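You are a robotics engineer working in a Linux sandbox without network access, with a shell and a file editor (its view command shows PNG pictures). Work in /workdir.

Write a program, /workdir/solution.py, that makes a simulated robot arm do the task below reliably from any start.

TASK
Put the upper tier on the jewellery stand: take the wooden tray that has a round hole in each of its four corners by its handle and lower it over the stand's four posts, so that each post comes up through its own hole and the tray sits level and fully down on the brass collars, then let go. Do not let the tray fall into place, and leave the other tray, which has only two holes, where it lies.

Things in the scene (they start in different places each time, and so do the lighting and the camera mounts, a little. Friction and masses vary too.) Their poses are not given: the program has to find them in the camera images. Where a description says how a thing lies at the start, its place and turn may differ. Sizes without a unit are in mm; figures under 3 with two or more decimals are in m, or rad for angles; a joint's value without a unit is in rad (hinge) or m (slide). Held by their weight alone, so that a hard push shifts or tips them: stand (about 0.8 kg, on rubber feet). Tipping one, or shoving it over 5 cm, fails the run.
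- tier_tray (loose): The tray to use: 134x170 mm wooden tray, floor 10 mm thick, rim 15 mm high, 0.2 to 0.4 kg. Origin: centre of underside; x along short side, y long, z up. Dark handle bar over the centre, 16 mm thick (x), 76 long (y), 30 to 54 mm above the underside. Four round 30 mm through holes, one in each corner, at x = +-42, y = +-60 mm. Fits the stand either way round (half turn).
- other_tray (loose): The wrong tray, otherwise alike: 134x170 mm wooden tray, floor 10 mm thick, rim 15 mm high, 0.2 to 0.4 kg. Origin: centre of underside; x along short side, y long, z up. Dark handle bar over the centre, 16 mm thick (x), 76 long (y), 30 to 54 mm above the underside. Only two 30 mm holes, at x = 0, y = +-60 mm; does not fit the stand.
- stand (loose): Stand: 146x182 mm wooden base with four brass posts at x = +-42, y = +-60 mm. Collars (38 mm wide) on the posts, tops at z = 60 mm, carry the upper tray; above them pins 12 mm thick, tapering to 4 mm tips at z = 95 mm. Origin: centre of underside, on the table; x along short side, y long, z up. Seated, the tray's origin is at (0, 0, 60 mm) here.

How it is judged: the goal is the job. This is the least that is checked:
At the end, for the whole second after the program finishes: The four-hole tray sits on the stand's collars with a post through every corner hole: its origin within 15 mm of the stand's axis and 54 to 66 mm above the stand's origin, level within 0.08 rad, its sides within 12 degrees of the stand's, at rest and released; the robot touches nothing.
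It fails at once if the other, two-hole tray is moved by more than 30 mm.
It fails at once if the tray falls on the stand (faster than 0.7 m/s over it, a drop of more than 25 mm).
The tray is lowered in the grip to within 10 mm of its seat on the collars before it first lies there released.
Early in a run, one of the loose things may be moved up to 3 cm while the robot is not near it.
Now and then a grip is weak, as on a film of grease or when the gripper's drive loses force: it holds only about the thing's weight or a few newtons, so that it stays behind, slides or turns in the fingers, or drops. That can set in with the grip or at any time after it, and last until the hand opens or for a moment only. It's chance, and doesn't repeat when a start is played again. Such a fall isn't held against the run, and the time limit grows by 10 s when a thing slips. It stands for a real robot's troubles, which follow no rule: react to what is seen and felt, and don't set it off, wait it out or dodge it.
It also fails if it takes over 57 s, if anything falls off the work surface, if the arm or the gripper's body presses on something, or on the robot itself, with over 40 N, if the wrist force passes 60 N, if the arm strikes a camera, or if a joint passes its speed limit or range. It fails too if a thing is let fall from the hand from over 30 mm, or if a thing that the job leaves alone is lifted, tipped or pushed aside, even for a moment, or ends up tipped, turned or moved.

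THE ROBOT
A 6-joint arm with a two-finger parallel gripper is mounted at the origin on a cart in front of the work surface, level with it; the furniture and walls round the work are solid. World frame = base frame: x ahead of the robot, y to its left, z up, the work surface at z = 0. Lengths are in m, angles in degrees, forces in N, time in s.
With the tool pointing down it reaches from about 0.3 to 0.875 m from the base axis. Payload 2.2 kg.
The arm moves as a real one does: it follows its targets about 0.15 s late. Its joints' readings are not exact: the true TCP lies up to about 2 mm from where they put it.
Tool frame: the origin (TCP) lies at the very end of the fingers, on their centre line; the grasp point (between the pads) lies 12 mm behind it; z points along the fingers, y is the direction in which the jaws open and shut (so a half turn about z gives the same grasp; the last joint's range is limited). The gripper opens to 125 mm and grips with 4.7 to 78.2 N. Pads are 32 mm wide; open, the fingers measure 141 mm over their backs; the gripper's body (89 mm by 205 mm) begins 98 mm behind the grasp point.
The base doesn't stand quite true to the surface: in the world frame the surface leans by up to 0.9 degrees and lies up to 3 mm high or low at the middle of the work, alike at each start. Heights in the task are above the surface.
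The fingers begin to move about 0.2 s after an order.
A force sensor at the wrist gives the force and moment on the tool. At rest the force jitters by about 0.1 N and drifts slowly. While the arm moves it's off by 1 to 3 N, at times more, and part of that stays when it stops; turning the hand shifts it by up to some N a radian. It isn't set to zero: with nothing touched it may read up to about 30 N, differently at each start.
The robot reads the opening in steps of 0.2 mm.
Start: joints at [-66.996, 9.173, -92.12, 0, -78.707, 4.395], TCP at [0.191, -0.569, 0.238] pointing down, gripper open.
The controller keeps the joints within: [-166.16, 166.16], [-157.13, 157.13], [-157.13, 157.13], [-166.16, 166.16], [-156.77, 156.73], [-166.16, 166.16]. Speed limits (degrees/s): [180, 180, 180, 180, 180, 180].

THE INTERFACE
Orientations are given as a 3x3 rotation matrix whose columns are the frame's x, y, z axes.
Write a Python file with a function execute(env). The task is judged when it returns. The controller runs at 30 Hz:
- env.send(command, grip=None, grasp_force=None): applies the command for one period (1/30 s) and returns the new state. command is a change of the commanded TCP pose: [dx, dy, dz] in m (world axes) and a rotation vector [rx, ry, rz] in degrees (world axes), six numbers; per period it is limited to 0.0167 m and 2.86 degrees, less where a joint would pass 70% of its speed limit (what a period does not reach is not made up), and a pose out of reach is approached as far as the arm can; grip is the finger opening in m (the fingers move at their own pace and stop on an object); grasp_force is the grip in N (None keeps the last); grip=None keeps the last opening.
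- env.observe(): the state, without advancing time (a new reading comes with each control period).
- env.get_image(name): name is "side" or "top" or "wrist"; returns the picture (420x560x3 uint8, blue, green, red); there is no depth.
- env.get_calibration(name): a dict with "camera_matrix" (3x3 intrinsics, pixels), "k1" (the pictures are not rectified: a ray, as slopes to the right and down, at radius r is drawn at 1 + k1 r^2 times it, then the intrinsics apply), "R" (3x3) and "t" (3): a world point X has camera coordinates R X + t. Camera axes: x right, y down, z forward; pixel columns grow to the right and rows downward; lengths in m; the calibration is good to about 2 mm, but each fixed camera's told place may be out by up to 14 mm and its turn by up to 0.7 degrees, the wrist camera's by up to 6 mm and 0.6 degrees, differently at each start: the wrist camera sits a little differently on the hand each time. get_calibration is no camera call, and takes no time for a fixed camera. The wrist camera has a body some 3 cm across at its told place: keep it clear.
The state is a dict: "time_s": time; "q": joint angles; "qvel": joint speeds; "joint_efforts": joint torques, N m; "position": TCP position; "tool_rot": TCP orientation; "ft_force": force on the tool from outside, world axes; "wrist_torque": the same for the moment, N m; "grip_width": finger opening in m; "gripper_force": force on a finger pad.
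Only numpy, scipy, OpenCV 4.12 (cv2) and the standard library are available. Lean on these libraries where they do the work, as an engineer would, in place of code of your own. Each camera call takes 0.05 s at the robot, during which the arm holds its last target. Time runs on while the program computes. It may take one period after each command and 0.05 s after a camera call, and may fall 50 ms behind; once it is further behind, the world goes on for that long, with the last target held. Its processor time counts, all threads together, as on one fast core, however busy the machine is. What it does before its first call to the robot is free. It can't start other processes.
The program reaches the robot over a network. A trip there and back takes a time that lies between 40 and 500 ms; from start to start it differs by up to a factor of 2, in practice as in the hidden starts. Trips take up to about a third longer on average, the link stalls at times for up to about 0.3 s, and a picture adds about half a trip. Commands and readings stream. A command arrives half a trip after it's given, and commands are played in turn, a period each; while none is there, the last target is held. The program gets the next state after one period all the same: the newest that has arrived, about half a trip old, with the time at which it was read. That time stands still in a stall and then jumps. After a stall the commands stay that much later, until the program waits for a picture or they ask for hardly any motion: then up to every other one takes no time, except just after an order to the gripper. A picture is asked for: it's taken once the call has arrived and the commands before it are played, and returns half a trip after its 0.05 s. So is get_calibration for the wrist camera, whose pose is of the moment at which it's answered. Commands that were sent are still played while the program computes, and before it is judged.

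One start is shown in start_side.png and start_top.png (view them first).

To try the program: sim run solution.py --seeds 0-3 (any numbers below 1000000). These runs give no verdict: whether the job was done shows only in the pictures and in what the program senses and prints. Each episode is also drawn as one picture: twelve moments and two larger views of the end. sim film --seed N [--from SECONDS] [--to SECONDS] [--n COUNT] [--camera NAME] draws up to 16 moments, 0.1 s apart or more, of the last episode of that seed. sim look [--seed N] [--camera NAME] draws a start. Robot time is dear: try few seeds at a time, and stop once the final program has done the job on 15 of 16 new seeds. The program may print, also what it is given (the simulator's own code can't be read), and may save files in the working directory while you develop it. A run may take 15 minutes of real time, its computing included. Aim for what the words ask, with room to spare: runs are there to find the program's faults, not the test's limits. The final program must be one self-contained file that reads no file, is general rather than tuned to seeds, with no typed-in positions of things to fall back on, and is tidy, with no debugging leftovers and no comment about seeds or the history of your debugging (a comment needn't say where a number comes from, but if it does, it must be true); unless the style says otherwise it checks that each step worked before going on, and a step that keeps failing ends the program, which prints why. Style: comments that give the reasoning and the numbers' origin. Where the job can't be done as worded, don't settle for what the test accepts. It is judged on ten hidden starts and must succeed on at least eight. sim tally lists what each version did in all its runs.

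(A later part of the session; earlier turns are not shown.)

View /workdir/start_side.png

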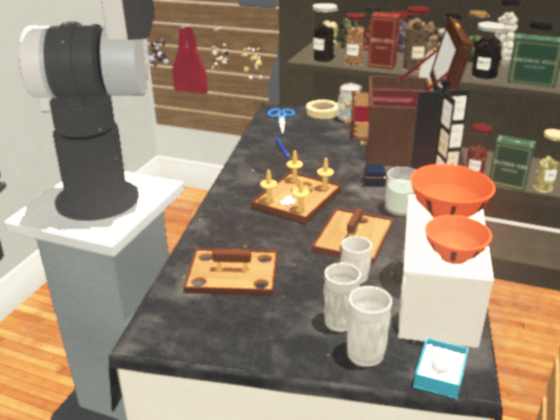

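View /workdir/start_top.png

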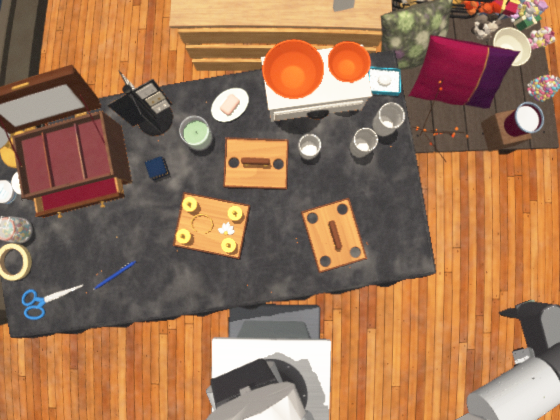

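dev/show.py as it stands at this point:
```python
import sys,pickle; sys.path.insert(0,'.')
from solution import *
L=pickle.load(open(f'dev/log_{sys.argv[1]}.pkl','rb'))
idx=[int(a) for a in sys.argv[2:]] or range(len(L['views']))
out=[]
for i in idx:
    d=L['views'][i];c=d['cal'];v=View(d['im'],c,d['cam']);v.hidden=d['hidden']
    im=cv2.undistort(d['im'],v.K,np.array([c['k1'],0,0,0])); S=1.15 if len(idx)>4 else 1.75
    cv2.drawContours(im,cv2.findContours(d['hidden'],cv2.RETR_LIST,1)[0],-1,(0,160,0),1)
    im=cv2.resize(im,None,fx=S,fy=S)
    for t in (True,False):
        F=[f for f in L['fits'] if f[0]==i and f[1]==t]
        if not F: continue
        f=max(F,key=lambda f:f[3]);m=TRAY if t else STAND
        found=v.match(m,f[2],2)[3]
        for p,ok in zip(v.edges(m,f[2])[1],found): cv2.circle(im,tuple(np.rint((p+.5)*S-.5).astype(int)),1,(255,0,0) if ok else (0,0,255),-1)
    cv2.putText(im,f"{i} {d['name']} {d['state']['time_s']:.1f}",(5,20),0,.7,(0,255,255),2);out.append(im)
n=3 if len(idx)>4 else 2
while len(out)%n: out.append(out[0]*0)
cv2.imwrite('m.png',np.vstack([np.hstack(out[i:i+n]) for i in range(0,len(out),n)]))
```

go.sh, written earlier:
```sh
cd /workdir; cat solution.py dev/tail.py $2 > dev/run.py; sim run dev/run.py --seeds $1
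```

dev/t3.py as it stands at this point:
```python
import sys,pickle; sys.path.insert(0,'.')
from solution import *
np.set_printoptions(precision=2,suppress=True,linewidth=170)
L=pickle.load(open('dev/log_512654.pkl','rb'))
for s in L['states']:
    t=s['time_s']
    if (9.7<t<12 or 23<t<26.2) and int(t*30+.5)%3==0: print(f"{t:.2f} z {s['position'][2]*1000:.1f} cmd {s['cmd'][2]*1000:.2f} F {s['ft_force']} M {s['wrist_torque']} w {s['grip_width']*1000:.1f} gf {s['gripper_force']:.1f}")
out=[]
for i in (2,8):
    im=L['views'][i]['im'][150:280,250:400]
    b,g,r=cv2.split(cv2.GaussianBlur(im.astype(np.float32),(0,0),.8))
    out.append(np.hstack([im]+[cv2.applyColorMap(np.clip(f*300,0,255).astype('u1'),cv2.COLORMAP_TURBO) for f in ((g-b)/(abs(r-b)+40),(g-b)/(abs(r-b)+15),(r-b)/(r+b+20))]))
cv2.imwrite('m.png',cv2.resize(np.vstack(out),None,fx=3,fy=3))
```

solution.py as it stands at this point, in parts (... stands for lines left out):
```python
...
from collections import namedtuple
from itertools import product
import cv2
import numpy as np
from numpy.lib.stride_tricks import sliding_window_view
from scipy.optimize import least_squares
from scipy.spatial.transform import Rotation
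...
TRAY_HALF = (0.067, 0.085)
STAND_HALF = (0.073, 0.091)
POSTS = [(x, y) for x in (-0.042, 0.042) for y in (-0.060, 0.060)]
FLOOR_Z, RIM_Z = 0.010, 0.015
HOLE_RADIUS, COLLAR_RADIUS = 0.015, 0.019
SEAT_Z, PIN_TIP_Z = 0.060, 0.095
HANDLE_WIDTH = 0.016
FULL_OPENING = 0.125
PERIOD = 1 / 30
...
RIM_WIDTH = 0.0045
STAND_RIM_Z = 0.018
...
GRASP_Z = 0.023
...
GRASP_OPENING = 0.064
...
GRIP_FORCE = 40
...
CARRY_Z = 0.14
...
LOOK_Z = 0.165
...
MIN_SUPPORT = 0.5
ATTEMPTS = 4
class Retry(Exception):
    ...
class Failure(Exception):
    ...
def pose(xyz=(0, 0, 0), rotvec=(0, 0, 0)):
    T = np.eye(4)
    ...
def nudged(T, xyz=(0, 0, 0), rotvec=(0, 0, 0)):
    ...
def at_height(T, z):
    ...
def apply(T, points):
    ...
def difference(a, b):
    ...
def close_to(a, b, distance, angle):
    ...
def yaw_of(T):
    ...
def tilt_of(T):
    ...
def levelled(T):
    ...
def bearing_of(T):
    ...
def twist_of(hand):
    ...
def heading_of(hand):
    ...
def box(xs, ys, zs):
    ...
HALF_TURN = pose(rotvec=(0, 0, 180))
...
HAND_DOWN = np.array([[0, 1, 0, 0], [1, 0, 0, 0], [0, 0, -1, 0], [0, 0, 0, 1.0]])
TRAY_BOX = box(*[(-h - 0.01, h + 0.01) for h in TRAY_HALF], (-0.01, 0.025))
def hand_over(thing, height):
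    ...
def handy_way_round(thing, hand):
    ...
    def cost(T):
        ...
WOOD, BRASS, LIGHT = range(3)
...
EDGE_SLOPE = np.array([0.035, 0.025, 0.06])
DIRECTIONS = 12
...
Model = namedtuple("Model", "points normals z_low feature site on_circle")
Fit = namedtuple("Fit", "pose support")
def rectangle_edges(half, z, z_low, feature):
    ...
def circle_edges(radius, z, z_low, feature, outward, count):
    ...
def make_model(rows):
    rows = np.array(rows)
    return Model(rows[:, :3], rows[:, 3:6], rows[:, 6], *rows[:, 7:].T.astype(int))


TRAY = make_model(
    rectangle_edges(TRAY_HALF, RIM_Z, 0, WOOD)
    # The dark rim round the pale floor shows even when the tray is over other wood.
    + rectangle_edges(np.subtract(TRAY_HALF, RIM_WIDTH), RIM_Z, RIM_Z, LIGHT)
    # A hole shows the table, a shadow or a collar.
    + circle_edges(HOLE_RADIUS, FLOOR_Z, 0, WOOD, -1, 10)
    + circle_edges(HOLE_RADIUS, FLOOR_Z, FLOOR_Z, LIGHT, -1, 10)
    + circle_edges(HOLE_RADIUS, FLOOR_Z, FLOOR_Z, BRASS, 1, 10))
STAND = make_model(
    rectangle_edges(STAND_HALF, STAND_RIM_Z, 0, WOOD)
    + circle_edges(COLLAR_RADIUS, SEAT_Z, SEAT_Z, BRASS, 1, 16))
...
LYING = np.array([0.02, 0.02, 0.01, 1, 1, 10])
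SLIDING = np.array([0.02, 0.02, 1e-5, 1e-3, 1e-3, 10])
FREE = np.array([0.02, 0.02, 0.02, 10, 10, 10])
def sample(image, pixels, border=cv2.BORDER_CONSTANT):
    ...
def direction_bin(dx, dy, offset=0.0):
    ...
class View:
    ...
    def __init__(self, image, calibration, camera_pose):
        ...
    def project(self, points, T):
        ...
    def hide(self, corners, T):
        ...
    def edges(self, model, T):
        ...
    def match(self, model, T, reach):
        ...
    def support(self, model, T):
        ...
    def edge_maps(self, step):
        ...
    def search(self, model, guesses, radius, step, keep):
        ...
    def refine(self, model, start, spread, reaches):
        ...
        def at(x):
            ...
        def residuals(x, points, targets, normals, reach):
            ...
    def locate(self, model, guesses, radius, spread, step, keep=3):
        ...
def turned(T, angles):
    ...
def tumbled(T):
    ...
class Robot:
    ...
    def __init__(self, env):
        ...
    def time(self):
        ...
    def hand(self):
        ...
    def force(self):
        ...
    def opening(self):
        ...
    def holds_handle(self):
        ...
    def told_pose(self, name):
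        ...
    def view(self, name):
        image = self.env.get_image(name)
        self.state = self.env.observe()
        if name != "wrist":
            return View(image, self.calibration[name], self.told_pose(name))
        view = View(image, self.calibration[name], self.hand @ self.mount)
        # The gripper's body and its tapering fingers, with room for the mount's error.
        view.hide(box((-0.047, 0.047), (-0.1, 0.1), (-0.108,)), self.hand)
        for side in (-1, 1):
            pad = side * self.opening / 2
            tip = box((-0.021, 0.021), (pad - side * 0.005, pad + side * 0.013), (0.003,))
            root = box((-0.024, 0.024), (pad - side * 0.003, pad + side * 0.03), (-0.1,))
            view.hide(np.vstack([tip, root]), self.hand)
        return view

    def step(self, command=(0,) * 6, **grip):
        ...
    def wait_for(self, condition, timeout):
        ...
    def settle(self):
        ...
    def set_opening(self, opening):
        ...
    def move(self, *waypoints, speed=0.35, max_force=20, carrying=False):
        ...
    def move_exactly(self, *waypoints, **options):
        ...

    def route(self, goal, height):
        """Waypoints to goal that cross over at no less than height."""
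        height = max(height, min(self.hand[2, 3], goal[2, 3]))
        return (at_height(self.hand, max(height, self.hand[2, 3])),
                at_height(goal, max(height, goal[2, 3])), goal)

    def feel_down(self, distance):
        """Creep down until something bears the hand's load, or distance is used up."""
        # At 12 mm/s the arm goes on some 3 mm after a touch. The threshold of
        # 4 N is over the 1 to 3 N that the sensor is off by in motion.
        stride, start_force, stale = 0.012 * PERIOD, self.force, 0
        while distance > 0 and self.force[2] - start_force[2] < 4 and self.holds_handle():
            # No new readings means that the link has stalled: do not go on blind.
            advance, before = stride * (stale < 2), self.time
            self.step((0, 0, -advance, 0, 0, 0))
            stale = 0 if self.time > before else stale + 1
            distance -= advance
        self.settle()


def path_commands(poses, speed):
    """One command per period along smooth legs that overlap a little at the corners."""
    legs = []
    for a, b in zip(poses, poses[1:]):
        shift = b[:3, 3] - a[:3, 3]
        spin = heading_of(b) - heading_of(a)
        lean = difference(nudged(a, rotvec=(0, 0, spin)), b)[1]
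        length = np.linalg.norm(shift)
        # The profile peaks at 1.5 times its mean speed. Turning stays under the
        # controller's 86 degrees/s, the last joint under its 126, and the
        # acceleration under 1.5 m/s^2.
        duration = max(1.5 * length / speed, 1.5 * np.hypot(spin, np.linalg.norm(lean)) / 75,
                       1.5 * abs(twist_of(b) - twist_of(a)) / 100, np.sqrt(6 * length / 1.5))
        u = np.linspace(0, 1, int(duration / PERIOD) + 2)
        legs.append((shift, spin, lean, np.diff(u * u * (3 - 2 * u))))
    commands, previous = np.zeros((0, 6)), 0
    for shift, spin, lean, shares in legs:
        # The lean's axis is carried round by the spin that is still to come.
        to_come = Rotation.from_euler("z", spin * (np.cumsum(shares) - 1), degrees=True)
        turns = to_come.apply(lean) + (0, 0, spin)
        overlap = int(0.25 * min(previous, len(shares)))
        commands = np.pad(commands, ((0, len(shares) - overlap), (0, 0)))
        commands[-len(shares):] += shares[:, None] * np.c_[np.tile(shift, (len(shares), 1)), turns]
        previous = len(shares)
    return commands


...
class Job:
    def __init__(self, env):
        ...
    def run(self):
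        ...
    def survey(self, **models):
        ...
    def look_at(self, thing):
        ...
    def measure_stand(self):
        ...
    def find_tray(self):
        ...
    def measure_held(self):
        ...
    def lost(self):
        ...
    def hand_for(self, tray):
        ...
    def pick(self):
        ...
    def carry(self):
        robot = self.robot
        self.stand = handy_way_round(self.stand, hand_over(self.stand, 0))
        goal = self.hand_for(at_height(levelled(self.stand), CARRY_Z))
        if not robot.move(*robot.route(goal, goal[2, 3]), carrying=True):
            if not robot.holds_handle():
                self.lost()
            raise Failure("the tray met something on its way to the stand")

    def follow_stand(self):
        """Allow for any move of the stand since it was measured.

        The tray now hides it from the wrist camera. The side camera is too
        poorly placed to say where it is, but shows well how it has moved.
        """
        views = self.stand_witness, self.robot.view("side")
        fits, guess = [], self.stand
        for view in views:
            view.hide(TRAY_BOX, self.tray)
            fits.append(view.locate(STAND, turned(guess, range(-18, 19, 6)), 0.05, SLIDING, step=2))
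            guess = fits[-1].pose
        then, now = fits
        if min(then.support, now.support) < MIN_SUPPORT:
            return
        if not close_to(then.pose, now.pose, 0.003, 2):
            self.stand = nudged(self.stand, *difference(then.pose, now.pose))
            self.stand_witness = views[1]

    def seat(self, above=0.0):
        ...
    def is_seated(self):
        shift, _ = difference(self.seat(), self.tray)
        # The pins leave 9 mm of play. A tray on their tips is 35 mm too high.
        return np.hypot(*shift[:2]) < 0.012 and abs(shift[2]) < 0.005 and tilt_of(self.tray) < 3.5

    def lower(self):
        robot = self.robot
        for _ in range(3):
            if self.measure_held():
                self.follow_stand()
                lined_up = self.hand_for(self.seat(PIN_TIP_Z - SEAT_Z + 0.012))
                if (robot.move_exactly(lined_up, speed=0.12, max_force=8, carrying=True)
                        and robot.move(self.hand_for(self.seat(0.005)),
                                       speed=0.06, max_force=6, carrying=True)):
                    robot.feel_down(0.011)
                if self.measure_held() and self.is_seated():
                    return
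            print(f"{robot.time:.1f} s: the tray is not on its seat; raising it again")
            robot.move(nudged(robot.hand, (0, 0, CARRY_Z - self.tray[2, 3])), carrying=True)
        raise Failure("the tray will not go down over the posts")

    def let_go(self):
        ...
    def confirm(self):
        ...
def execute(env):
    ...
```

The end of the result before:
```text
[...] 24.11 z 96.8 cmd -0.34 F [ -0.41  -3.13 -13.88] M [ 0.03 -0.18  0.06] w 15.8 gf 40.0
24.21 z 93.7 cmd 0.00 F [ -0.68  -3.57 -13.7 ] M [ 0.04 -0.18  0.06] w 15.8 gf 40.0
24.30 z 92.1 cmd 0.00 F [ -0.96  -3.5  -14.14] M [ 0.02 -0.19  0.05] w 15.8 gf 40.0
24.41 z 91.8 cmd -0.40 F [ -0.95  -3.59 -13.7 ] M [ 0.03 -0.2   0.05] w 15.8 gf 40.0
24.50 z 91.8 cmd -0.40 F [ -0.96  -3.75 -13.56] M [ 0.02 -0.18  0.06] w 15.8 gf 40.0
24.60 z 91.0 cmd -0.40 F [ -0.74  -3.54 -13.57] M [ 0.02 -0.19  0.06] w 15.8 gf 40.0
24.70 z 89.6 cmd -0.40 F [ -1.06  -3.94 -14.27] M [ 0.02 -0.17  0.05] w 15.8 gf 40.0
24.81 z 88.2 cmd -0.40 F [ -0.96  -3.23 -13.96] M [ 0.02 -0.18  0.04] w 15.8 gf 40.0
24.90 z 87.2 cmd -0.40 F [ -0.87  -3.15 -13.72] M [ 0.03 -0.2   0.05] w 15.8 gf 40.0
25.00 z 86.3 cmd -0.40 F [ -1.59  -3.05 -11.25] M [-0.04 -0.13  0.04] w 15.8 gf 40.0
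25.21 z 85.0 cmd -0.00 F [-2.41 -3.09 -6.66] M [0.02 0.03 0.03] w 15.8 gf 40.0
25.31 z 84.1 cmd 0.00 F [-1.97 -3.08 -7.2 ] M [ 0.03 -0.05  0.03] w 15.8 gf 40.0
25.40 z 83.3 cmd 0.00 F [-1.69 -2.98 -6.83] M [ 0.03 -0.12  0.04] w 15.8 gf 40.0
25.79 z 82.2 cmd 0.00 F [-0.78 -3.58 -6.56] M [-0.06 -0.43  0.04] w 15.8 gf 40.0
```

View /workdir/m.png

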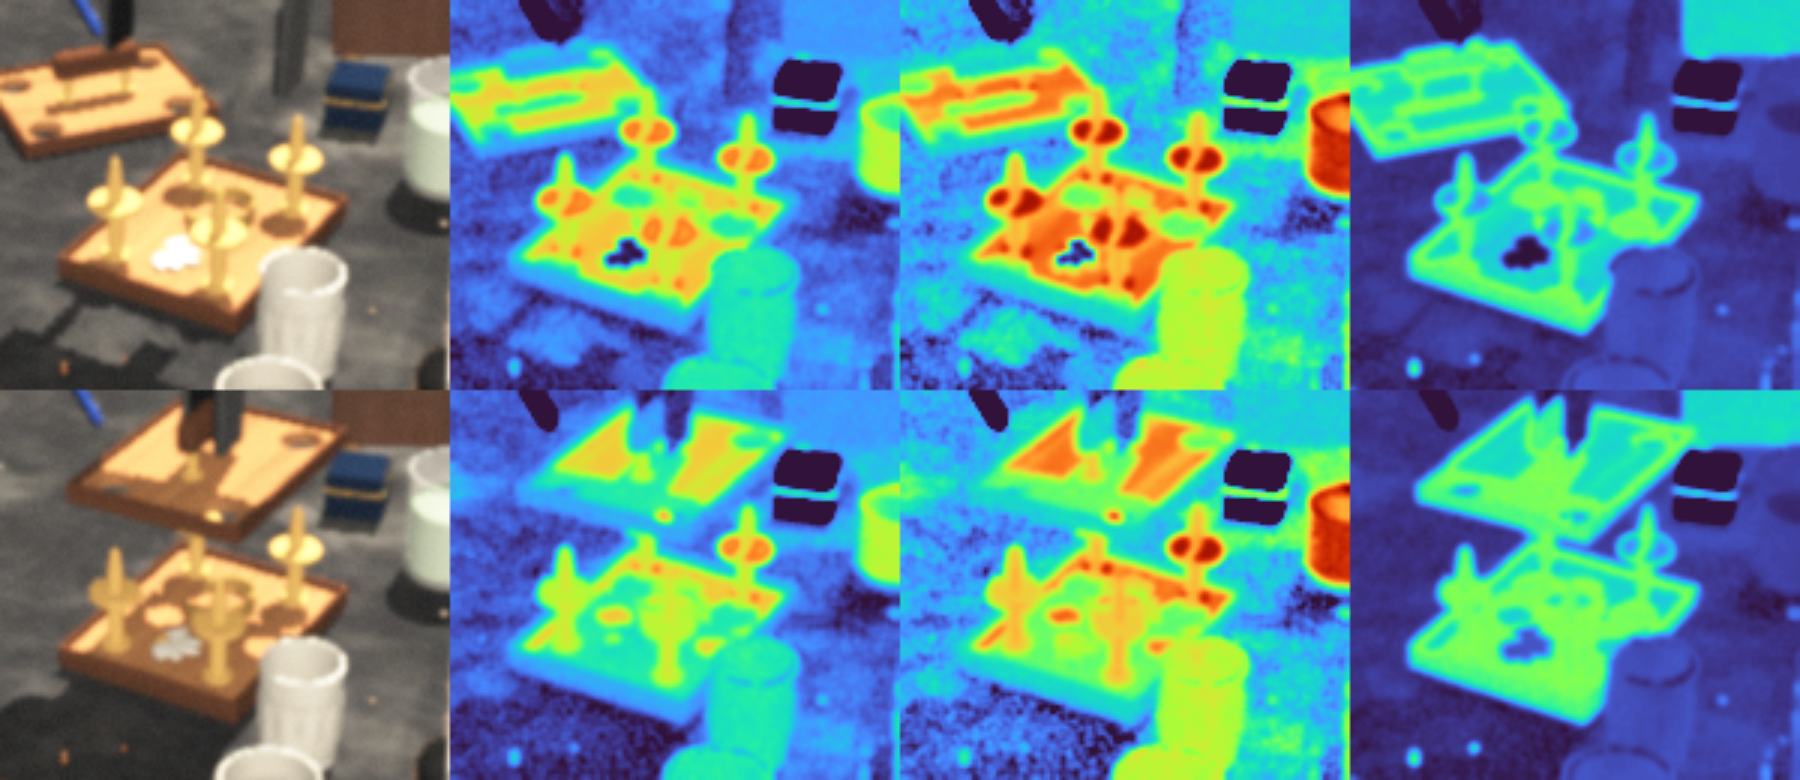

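```bash
cd /workdir; python3 - <<'E'
s=open('solution.py').read()
def rep(a,b):
    global s
    assert s.count(a)==1,a
    s=s.replace(a,b)
rep("""        # The gripper's body and its tapering fingers, with room for the mount's error.
        view.hide(box((-0.047, 0.047), (-0.1, 0.1), (-0.108,)), self.hand)""",
"""        # The gripper's body and fingers, as they show in the picture, with some margin.
        view.hide(box((-0.047, 0.017), (-0.1, 0.1), (-0.108,)), self.hand)""")
rep("root = box((-0.024, 0.024), (pad - side * 0.003, pad + side * 0.03), (-0.1,))","root = box((-0.02, 0.02), (pad - side * 0.003, pad + side * 0.024), (-0.1,))")
a=s.index("    def feel_down");b=s.index("def path_commands")
s=s[:a]+'''    def feel_down(self, distance, speed=0.012, threshold=4):
        """Creep down with the tray; True if it got the whole way without a touch.

        The threshold is over the 1 to 3 N that the sensor is off by in motion.
        After a touch the arm goes on for its lag, about 0.25 s, and the force
        rises by a few N per mm: hence the low speeds.
        """
        start_force, stale = self.force, 0
        while distance > 0 and self.force[2] - start_force[2] < threshold and self.holds_handle():
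            # No new readings means that the link has stalled: do not go on blind.
            advance, before = min(distance, speed * PERIOD) * (stale < 2), self.time
            self.step((0, 0, -advance, 0, 0, 0))
            stale = 0 if self.time > before else stale + 1
            distance -= advance
        self.settle()
        return distance <= 0 and self.force[2] - start_force[2] < threshold


'''+s[b:]
rep("""                lined_up = self.hand_for(self.seat(PIN_TIP_Z - SEAT_Z + 0.012))
                if (robot.move_exactly(lined_up, speed=0.12, max_force=8, carrying=True)
                        and robot.move(self.hand_for(self.seat(0.005)),
                                       speed=0.06, max_force=6, carrying=True)):
                    robot.feel_down(0.011)
""","""                above = PIN_TIP_Z - SEAT_Z + 0.01
                lined_up = self.hand_for(self.seat(above))
                if (robot.move_exactly(lined_up, speed=0.12, max_force=8, carrying=True)
                        and robot.feel_down(above - 0.005, speed=0.028, threshold=5)):
                    robot.feel_down(0.011)
""")
rep("""        self.stand = handy_way_round(self.stand, hand_over(self.stand, 0))
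        goal = self.hand_for(at_height(levelled(self.stand), CARRY_Z))
        if not robot.move(*robot.route(goal, goal[2, 3]), carrying=True):""",
"""        goal = self.hand_for(at_height(levelled(self.stand), CARRY_Z))
        # A tray that was taken leaning hangs lower at one side until it is levelled.
        droop = TRAY_HALF[1] * np.sin(np.radians(tilt_of(self.tray)))
        if not robot.move(*robot.route(goal, goal[2, 3] + droop), carrying=True):""")
rep("""        views = self.stand_witness, self.robot.view("side")
        fits, guess = [], self.stand
        for view in views:
            view.hide(TRAY_BOX, self.tray)
            fits.append(view.locate(STAND, turned(guess, range(-18, 19, 6)), 0.05, SLIDING, step=2))
            guess = fits[-1].pose
        then, now = fits
""","""        views = self.stand_witness, self.robot.view("side")
        for view in views:
            view.hide(TRAY_BOX, self.tray)
        then = views[0].locate(STAND, [self.stand], 0.05, LYING, step=2)
        now = views[1].locate(STAND, turned(then.pose, range(-20, 21, 5)), 0.05, SLIDING, step=2)
""")
rep("""    + circle_edges(COLLAR_RADIUS, SEAT_Z, SEAT_Z, BRASS, 1, 16))""","""    + circle_edges(COLLAR_RADIUS, SEAT_Z, SEAT_Z, BRASS, 1, 16))""")
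open('solution.py','w').write(s)
E
cat > dev/t4.py <<'E'
import sys,pickle; sys.path.insert(0,'.')
import solution as S
from solution import *
np.set_printoptions(precision=1,suppress=True,linewidth=170)
L=pickle.load(open('dev/log_512654.pkl','rb'))
def V(i):
    d=L['views'][i];v=View(d['im'],d['cal'],d['cam']);v.hidden=d['hidden'];return v
st=pose((.5474,.0656,.0049),(0,0,167.7))
for zl in (.06,.058,.056,.054):
  M=make_model(rectangle_edges(STAND_HALF, STAND_RIM_Z, 0, WOOD)+circle_edges(COLLAR_RADIUS, SEAT_Z, zl, BRASS, 1, 16))
  a=V(2).locate(M,[st],.05,LYING,step=2);b=V(8).locate(M,turned(a.pose,range(-20,21,5)),.05,SLIDING,step=2)
  d=difference(a.pose,b.pose);print(zl,a.pose[:3,3]*1e3,a.support,b.support,d[0]*1e3,d[1])
E
python3 dev/t4.py
```

```text
0.06 [553.9  71.8   4.9] 0.8020156897883399 0.6846531968814576 [-0.  -0.4  0. ] [ 0.  -0.  -0.1]
0.058 [553.6  72.9   4.1] 0.8014743359029727 0.7055705925781709 [-0.2 -0.4  0. ] [ 0.  -0.  -0.1]
0.056 [553.6  72.7   4.2] 0.8014743359029727 0.6959705453537527 [ 0.3 -0.5  0. ] [ 0.  -0.  -0.1]
0.054 [554.7  69.7   6.4] 0.8014743359029727 0.6959705453537527 [ 0.4 -0.6 -0. ] [ 0.  -0.   0.2]
```

```bash
cd /workdir; rm dev/log_*; sh dev/go.sh 3-7
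```

```text
seed 3: ran (21.65 s, 0.41 s of it while the program computed)
  peaks (forces smoothed over 0.04 s; joint_speed as a share of its limit): {'wrist_N': 9.92, 'joint_speed': 0.55}
  printed:
    [  0.1] survey  sup 1.00 1.00
    [  4.7] measure_stand [520.4 224.4   9.3] yaw -179.3 tilt 0.4 sup 0.84
    [  7.3] find_tray [ 416.4 -204.6    5. ] yaw -93.8 tilt 0.4 sup 1.00
    [ 11.0] measure_held [ 416.5 -204.    23.8] yaw -93.8 tilt 0.7 held [ 1.5  0.1 22.6] w 15.8 gf 40 Fz -3.1 sup 1.00
    [ 14.2] measure_held [520.5 223.6 140.2] yaw -179.3 tilt 1.1 held [ 1.5  0.2 23.1] w 15.8 gf 40 Fz -3.1 sup 0.97
    [ 14.3] follow_stand [520.4 224.4   9.3] yaw -179.3 tilt 0.4 sup 0.85 0.85
    [ 17.8] measure_held [522.2 224.8  65.9] yaw -179.3 tilt 1.1 held [ 1.8 -0.2 23.4] w 15.8 gf 40 Fz 9.5 sup 1.00
    Done: the tray is seated, 2.8 mm off the stand's axis.
    [ 20.3] confirm [523.2 224.9  66.5] yaw -179.3 tilt 1.1 sup 1.00
    log 18608
seed 4: ran (20.81 s, 0.37 s of it while the program computed)
  peaks (forces smoothed over 0.04 s; joint_speed as a share of its limit): {'wrist_N': 15.47, 'joint_speed': 0.31}
  printed:
    [  0.1] survey  sup 1.00 1.00
    [  3.6] measure_stand [475.8 -37.7   1. ] yaw 179.5 tilt 0.5 sup 0.92
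    [  6.5] find_tray [365.9 246.9  -1.7] yaw -74.5 tilt 0.4 sup 1.00
    [ 10.1] measure_held [365.9 245.7  17.5] yaw -74.3 tilt 0.2 held [ 1.   0.5 22.2] w 15.8 gf 40 Fz -6.2 sup 0.99
    [ 13.2] measure_held [475.8 -37.2 139.5] yaw 179.6 tilt 0.8 held [ 1.1  0.3 23. ] w 15.8 gf 40 Fz -6.1 sup 0.93
    [ 13.3] follow_stand [475.8 -37.7   1. ] yaw 179.5 tilt 0.5 sup 0.89 0.89
    [ 17.0] measure_held [476.5 -38.2  58.8] yaw 179.6 tilt 0.9 held [ 1.2  0.4 22.2] w 15.8 gf 40 Fz 11.9 sup 0.99
    Done: the tray is seated, 1.7 mm off the stand's axis.
    [ 19.5] confirm [477.1 -38.7  59.1] yaw 179.5 tilt 0.8 sup 0.96
    log 17445
seed 5: ran (18.12 s, 0.41 s of it while the program computed)
  peaks (forces smoothed over 0.04 s; joint_speed as a share of its limit): {'wrist_N': 6.09, 'joint_speed': 0.34}
  printed:
    [  0.2] survey  sup 1.00 1.00
    [  2.9] measure_stand [ 444.7 -301.7    3. ] yaw 170.6 tilt 0.6 sup 0.95
    [  4.5] find_tray [ 512.8 -104.4    1.1] yaw -179.9 tilt 0.5 sup 1.00
    [  8.1] measure_held [ 511.2 -104.8   18.7] yaw 179.9 tilt 2.0 held [ 0.1  1.8 24.8] w 15.8 gf 40 Fz -5.8 sup 0.99
    [ 10.2] measure_held [ 444.7 -304.5  137.4] yaw 170.6 tilt 3.7 held [ 3.8  1.8 27.8] w 15.8 gf 40 Fz -5.6 sup 0.92
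    [ 10.3] follow_stand [ 444.7 -301.7    3. ] yaw 170.6 tilt 0.6 sup 0.87 0.84
    [ 14.1] measure_held [ 444.8 -302.8   58.9] yaw 170.5 tilt 0.9 held [ 3.3  1.6 26.5] w 15.8 gf 40 Fz 3.3 sup 0.93
    Done: the tray is seated, 2.1 mm off the stand's axis.
    [ 16.8] confirm [ 444.1 -303.7   60.3] yaw 170.5 tilt 1.8 sup 1.00
    log 84008
seed 6: ran (18.89 s, 0.36 s of it while the program computed)
  peaks (forces smoothed over 0.04 s; joint_speed as a share of its limit): {'wrist_N': 9.04, 'joint_speed': 0.23}
  printed:
    [  0.1] survey  sup 1.00 1.00
    [  3.1] measure_stand [ 492.6 -283.2   10.1] yaw -167.9 tilt 0.6 sup 0.93
    [  5.0] find_tray [500.1  45.6   7.9] yaw -142.6 tilt 0.6 sup 1.00
    [  8.6] measure_held [497.1  43.8  26.9] yaw -142.4 tilt 0.2 held [-0.2  1.8 22.5] w 15.8 gf 40 Fz -2.4 sup 1.00
    [ 11.0] measure_held [ 493.1 -282.5  140. ] yaw -167.9 tilt 0.7 held [-0.   1.7 23.1] w 15.8 gf 40 Fz -2.3 sup 1.00
    [ 11.2] follow_stand [ 492.6 -283.2   10.1] yaw -167.9 tilt 0.6 sup 0.95 0.87
    [ 15.1] measure_held [ 494.2 -285.6   66.9] yaw -167.9 tilt 1.2 held [ 0.6  1.4 22.9] w 16.0 gf 40 Fz 9.7 sup 1.00
    Done: the tray is seated, 2.8 mm off the stand's axis.
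    [ 17.6] confirm [ 494.3 -285.5   68.4] yaw -168.0 tilt 1.2 sup 1.00
    log 60980
seed 7: ran (21.96 s, 0.44 s of it while the program computed)
  peaks (forces smoothed over 0.04 s; joint_speed as a share of its limit): {'wrist_N': 13.52, 'joint_speed': 0.52}
  printed:
    [  0.2] survey  sup 1.00 1.00
    [  4.8] measure_stand [378.3 255.    7.1] yaw 172.7 tilt 0.7 sup 0.94
    [  7.2] find_tray [526.6 116.5   5.4] yaw -99.0 tilt 0.3 sup 1.00
    [ 11.0] measure_held [526.9 117.6  24.2] yaw -98.7 tilt 0.3 held [ 1.6 -1.1 22.5] w 15.8 gf 40 Fz -2.3 sup 1.00
    [ 14.1] measure_held [378.9 254.2 140.5] yaw 172.7 tilt 1.1 held [ 1.9 -1.1 23.1] w 15.8 gf 40 Fz -2.2 sup 0.97
    [ 14.2] follow_stand [378.3 255.    7.1] yaw 172.7 tilt 0.7 sup 0.87 0.86
    [ 18.1] measure_held [378.3 255.2  63.8] yaw 172.8 tilt 0.3 held [ 2.  -0.9 22.4] w 15.8 gf 40 Fz 13.6 sup 1.00
    Done: the tray is seated, 1.0 mm off the stand's axis.
    [ 20.6] confirm [378.7 255.9  64.3] yaw 172.7 tilt 1.3 sup 1.00
    log 97494
seed 3 drawn, picture: /workdir/pics/film_8_3.png
seed 4 drawn, picture: /workdir/pics/film_8_4.png
seed 5 drawn, picture: /workdir/pics/film_8_5.png
seed 6 drawn, picture: /workdir/pics/film_8_6.png
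seed 7 drawn, picture: /workdir/pics/film_8_7.png
5 run
```

```bash
cd /workdir; python3 dev/show.py 18608; cp m.png m2.png; python3 dev/show.py 84008
```

View /workdir/m2.png

View /workdir/m.png

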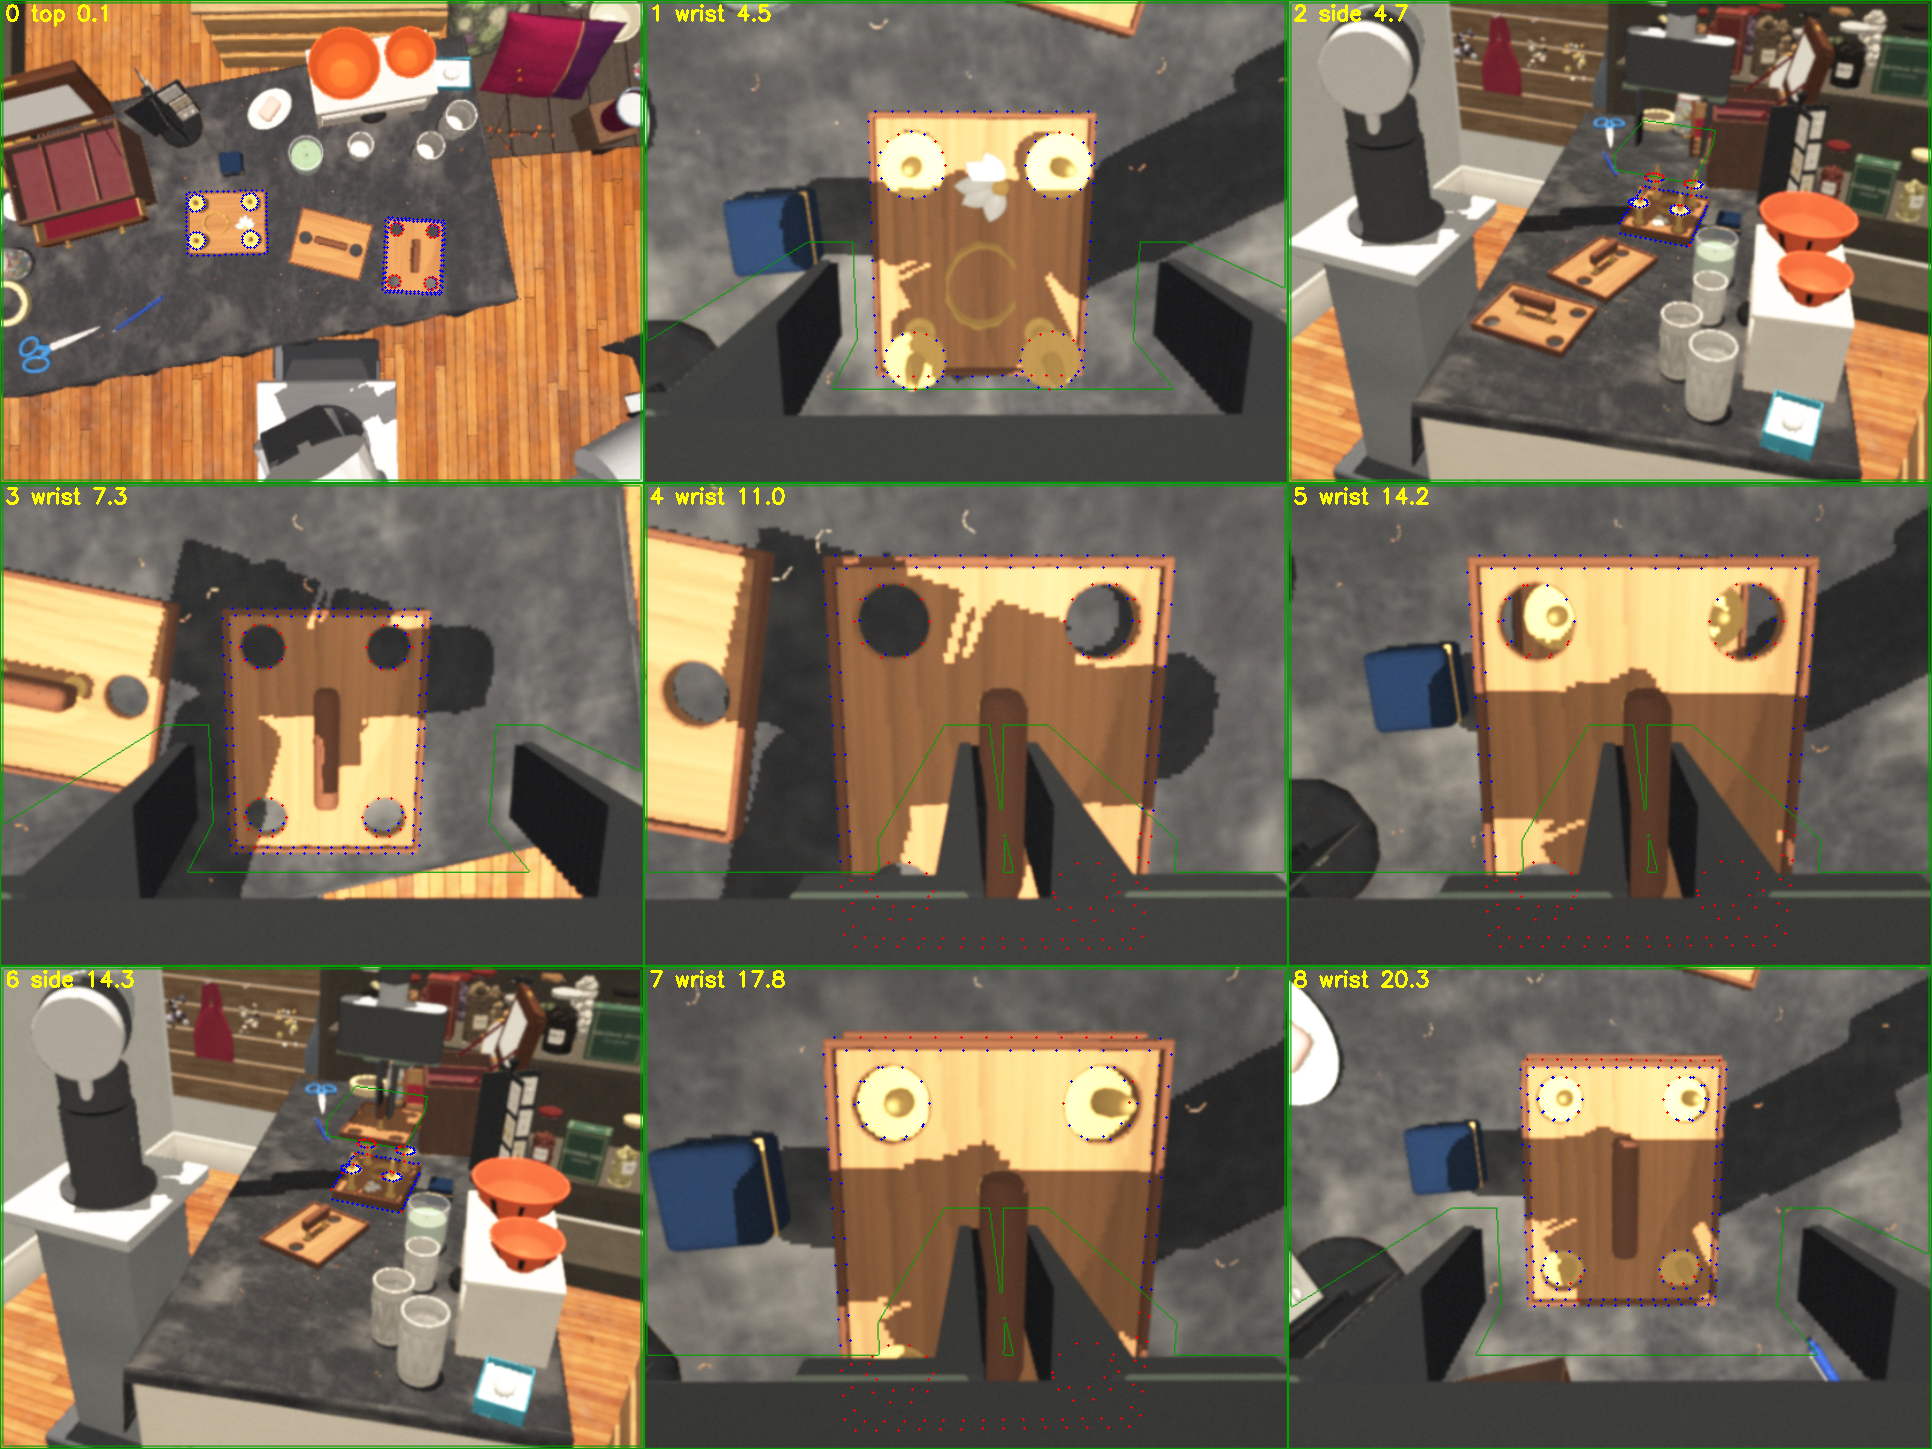

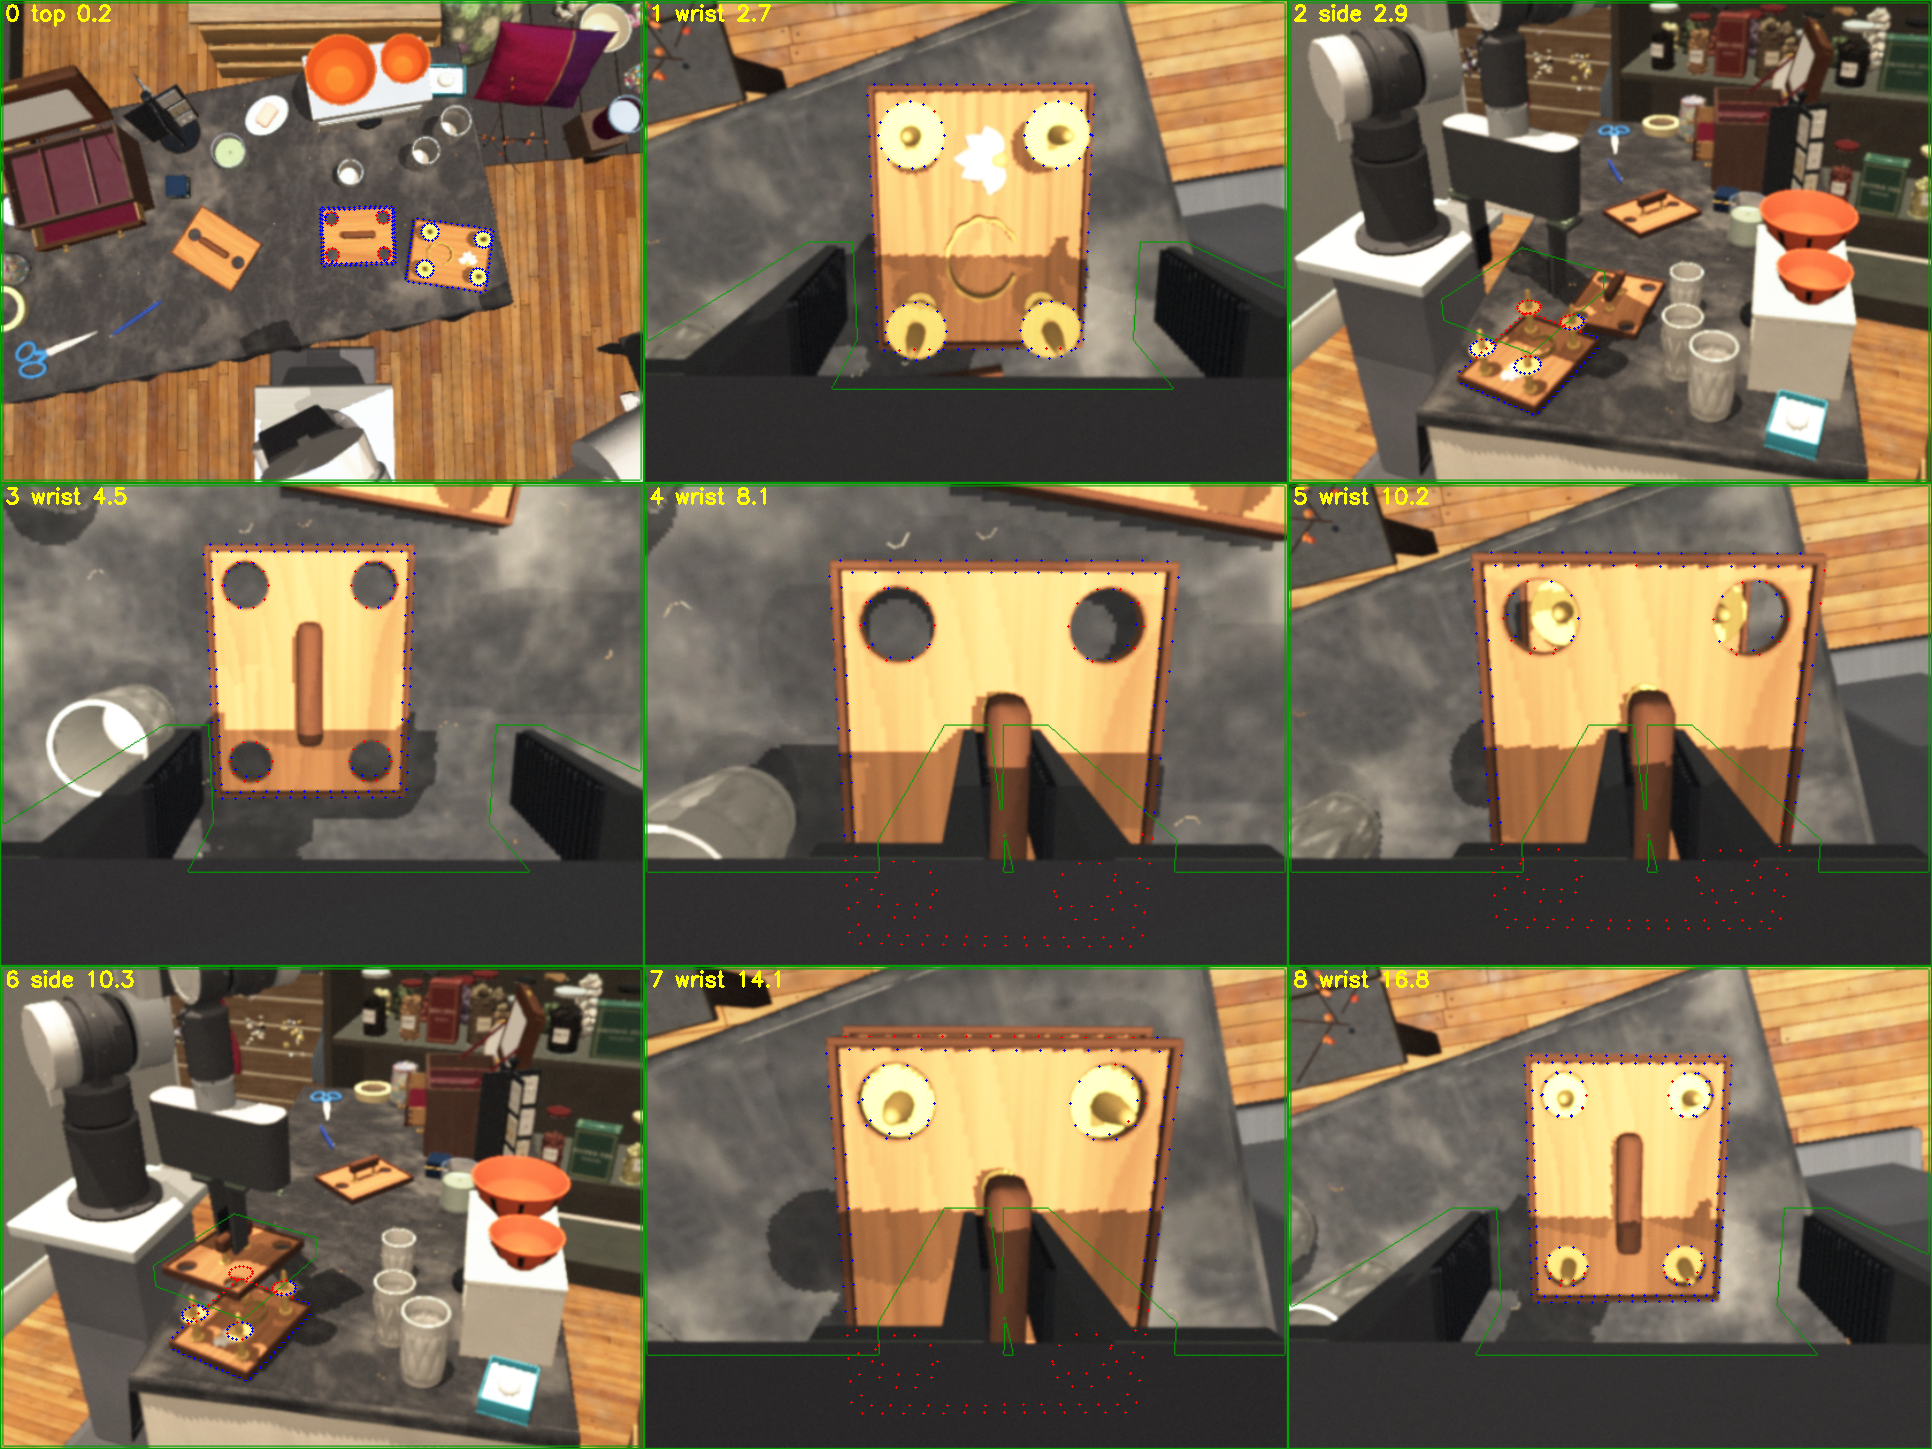

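```bash
cd /workdir; python3 - <<'E'
s=open('solution.py').read()
def rep(a,b):
    global s
    assert s.count(a)==1,a
    s=s.replace(a,b)
rep("""            distance -= advance
        self.settle()
        return distance <= 0 and self.force[2] - start_force[2] < threshold
""","""            distance -= advance
        if self.force[2] - start_force[2] >= threshold:
            # Take back part of what the arm has still to follow.
            self.step((0, 0, 0.1 * speed, 0, 0, 0))
        self.settle()
        return distance <= 0 and self.force[2] - start_force[2] < threshold
""")
rep("speed=0.028, threshold=5","speed=0.024, threshold=5")
rep("robot.feel_down(0.011)","robot.feel_down(0.013)")
rep("abs(shift[2]) < 0.005 and tilt_of(self.tray) < 3.5","-0.008 < shift[2] < 0.006 and tilt_of(self.tray) < 4")
open('solution.py','w').write(s)
for name,d in (('a',0.055),('b',0.11),('c',0.003),('d',0.2),('e',0.025)):
  open(f'dev/drop_{name}.py','w').write(f'''
_J={{}}
_c=Job.carry
def _carry(self):
    _J['job']=self; return _c(self)
Job.carry=_carry
def _HOOK(e,k):
    j=_J.get('job')
    if j and 'n' not in _J and np.hypot(*(j.robot.hand[:2,3]-j.stand[:2,3]))<{d}+.75*np.hypot(*_LOG['states'][-1]['cmd'][:2])*12:
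        _J['n']=0; print('DROP',j.robot.time); return dict(grip=0.024)
    if 'n' in _J:
        _J['n']+=1
        if _J['n']==6 and not k: return dict(grip=0.0)
    return k
''')
E
sh dev/go.sh 8-9 dev/drop_a.py; sh dev/go.sh 10 dev/drop_c.py;sh dev/go.sh 11 dev/drop_b.py
```

```text
seed 8: ran (35.62 s, 0.93 s of it while the program computed)
  peaks (forces smoothed over 0.04 s; joint_speed as a share of its limit): {'wrist_N': 7.81, 'joint_speed': 0.34}
  printed:
    [  0.2] survey  sup 1.00 1.00
    [  3.1] measure_stand [ 448.8 -288.7    6.5] yaw 171.3 tilt 0.5 sup 0.87
    [  5.9] find_tray [436.8 234.4   4.4] yaw -167.7 tilt 0.5 sup 1.00
    [  9.6] measure_held [436.9 234.9  11.6] yaw -168.1 tilt 6.1 held [-0.5 -0.3 34.7] w 16.0 gf 7 Fz 5.7 sup 0.84
    10.5 s: the tray did not come up firmly with the hand
    [ 13.2] find_tray [438.1 234.5   4.6] yaw -167.9 tilt 0.6 sup 1.00
    [ 17.0] measure_held [438.6 234.8  23.8] yaw -168.1 tilt 0.1 held [-1.2 -1.6 22.1] w 15.8 gf 40 Fz 3.8 sup 1.00
    DROP 19.4
    [ 20.4] measure_held [ 449.2 -288.    20. ] yaw 171.4 tilt 0.0 held [-1.2 -1.6 22.1] w 0.4 gf 0 Fz 6.4 sup 
    20.4 s: the tray slipped out of the fingers
    [ 22.5] find_tray [ 452.5 -283.8   64.1] yaw 169.9 tilt 0.7 sup 0.96
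    [ 26.5] measure_held [ 453.7 -283.6   83. ] yaw 169.7 tilt 0.9 held [ 0.1 -1.6 23.1] w 15.8 gf 40 Fz 3.9 sup 1.00
    [ 27.6] measure_held [ 448.9 -288.8  140.3] yaw 171.4 tilt 0.3 held [ 0.1 -1.5 23.1] w 15.8 gf 40 Fz 3.9 sup 0.97
    [ 27.8] follow_stand [ 448.8 -288.7    6.5] yaw 171.3 tilt 0.5 sup 0.75 0.78
    [ 31.7] measure_held [ 450.  -289.6   63.7] yaw 171.3 tilt 0.2 held [ 0.2 -1.9 23.1] w 15.8 gf 40 Fz 13.7 sup 0.97
    Done: the tray is seated, 1.2 mm off the stand's axis.
    [ 34.3] confirm [ 449.3 -289.8   64.5] yaw 171.2 tilt 1.5 sup 0.97
    log 12838
seed 9: ran (28.37 s, 0.8 s of it while the program computed)
  peaks (forces smoothed over 0.04 s; joint_speed as a share of its limit): {'wrist_N': 6.91, 'joint_speed': 0.49}
  printed:
    [  0.1] survey  sup 1.00 1.00
    [  4.6] measure_stand [374.1 204.2   6.6] yaw 165.1 tilt 0.5 sup 0.95
    [  6.3] find_tray [555.6  45.4   5.2] yaw -178.0 tilt 0.3 sup 1.00
    [  9.9] measure_held [551.1  46.8  24.4] yaw -177.9 tilt 0.5 held [-1.5  2.7 21.8] w 15.8 gf 40 Fz -9.5 sup 1.00
    DROP 11.0833
    11.9 s: the tray slipped out of the fingers
    [ 14.1] find_tray [401.3 188.4  93.8] yaw 165.2 tilt 27.2 sup 0.96
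    [ 18.8] measure_held [414.  186.8 118.3] yaw 166.8 tilt 23.8 held [-15.5   3.5  26.1] w 16.0 gf 40 Fz -8.7 sup 0.96
    [ 20.5] measure_held [374.8 204.6 141. ] yaw 164.8 tilt 2.1 held [-15.2   3.3  26.4] w 16.0 gf 40 Fz -9.4 sup 0.95
    [ 20.7] follow_stand [374.1 204.2   6.6] yaw 165.1 tilt 0.5 sup 0.91 0.85
    [ 24.5] measure_held [373.6 204.   64.4] yaw 165.2 tilt 2.2 held [-14.9   4.   26.4] w 16.0 gf 40 Fz 1.2 sup 1.00
    Done: the tray is seated, 1.0 mm off the stand's axis.
    [ 27.1] confirm [373.5 203.4  64.5] yaw 165.2 tilt 0.8 sup 1.00
    log 57702
seed 8 drawn, picture: /workdir/pics/film_10_8.png
seed 9 drawn, picture: /workdir/pics/film_10_9.png
2 run
seed 10: ran (28.82 s, 0.82 s of it while the program computed)
  peaks (forces smoothed over 0.04 s; joint_speed as a share of its limit): {'wrist_N': 8.62, 'joint_speed': 0.34}
  printed:
    [  0.1] survey  sup 1.00 1.00
    [  5.1] measure_stand [483.3 218.5   2.9] yaw 174.6 tilt 0.6 sup 0.91
    [  6.7] find_tray [566.8 -28.    1.1] yaw 152.2 tilt 0.9 sup 1.00
    [ 10.4] measure_held [570.1 -29.1  19.8] yaw 152.4 tilt 0.3 held [-0.9 -4.3 23.1] w 15.8 gf 40 Fz 3.7 sup 1.00
    [ 12.5] measure_held [483.4 217.4 140.4] yaw 174.6 tilt 0.3 held [-0.9 -4.2 23. ] w 15.8 gf 40 Fz 3.9 sup 0.95
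    [ 12.6] follow_stand [483.3 218.5   2.9] yaw 174.6 tilt 0.6 sup 0.89 0.85
    DROP 12.8
    [ 13.9] measure_held [483.2 217.7  20. ] yaw 174.5 tilt 0.0 held [-0.9 -4.2 23. ] w 0.4 gf 0 Fz 7.6 sup 
    13.9 s: the tray slipped out of the fingers
    [ 15.9] find_tray [483.9 218.6  60.8] yaw 174.7 tilt 0.3 sup 0.97
    [ 19.8] measure_held [486.7 218.8  80.1] yaw 175.0 tilt 0.1 held [ 0.2 -4.  22.5] w 15.8 gf 40 Fz 3.6 sup 1.00
    [ 20.8] measure_held [484.2 218.7 139.8] yaw 174.5 tilt 0.5 held [-0.2 -4.1 23. ] w 15.8 gf 40 Fz 3.0 sup 0.95
    [ 20.9] follow_stand [483.3 218.5   2.9] yaw 174.6 tilt 0.6 sup 0.89 0.85
    [ 24.8] measure_held [484.  218.4  60.8] yaw 174.7 tilt 0.8 held [ 0.2 -4.4 22.2] w 15.8 gf 40 Fz 15.6 sup 1.00
    Done: the tray is seated, 2.0 mm off the stand's axis.
    [ 27.5] confirm [485.1 217.5  61.3] yaw 174.6 tilt 0.2 sup 0.97
    log 34929
seed 10 drawn, picture: /workdir/pics/film_11_10.png
1 run
seed 11: ran (42.36 s, 2.58 s of it while the program computed)
  peaks (forces smoothed over 0.04 s; joint_speed as a share of its limit): {'wrist_N': 4.58, 'joint_speed': 0.29}
  printed:
    [  0.2] survey  sup 1.00 1.00
    [  2.8] measure_stand [ 494.  -289.8    4.3] yaw -179.7 tilt 0.2 sup 0.89
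    [  5.6] find_tray [418.4 168.1   0.6] yaw -125.4 tilt 0.4 sup 1.00
    [  9.4] measure_held [416.9 167.7  12. ] yaw -125.4 tilt 5.8 held [-0.7  0.  30.3] w 16.0 gf 6 Fz -4.8 sup 0.92
    10.7 s: the tray did not come up firmly with the hand
    [ 13.2] find_tray [415.3 163.7   0.9] yaw -125.3 tilt 0.9 sup 1.00
    [ 17.0] measure_held [412.  160.9  20.6] yaw -125.3 tilt 0.7 held [-0.4  2.7 21.4] w 15.8 gf 40 Fz -6.8 sup 1.00
    DROP 18.825
    19.6 s: the tray slipped out of the fingers
    [ 24.5] survey  sup 0.67
    [ 30.0] survey  sup 0.64
    [ 35.4] survey  sup 0.64
    [ 40.9] survey  sup 0.66
    [ 40.9] find_tray [ 468.1 -219.4    0. ] yaw 5.0 tilt 0.0 sup 0.39 0.67 0.19 0.64 0.16 0.64 0.18 0.66
    Stopped: the wrist camera cannot make out the tray.
    log 40198
seed 11 drawn, picture: /workdir/pics/film_12_11.png
1 run
```

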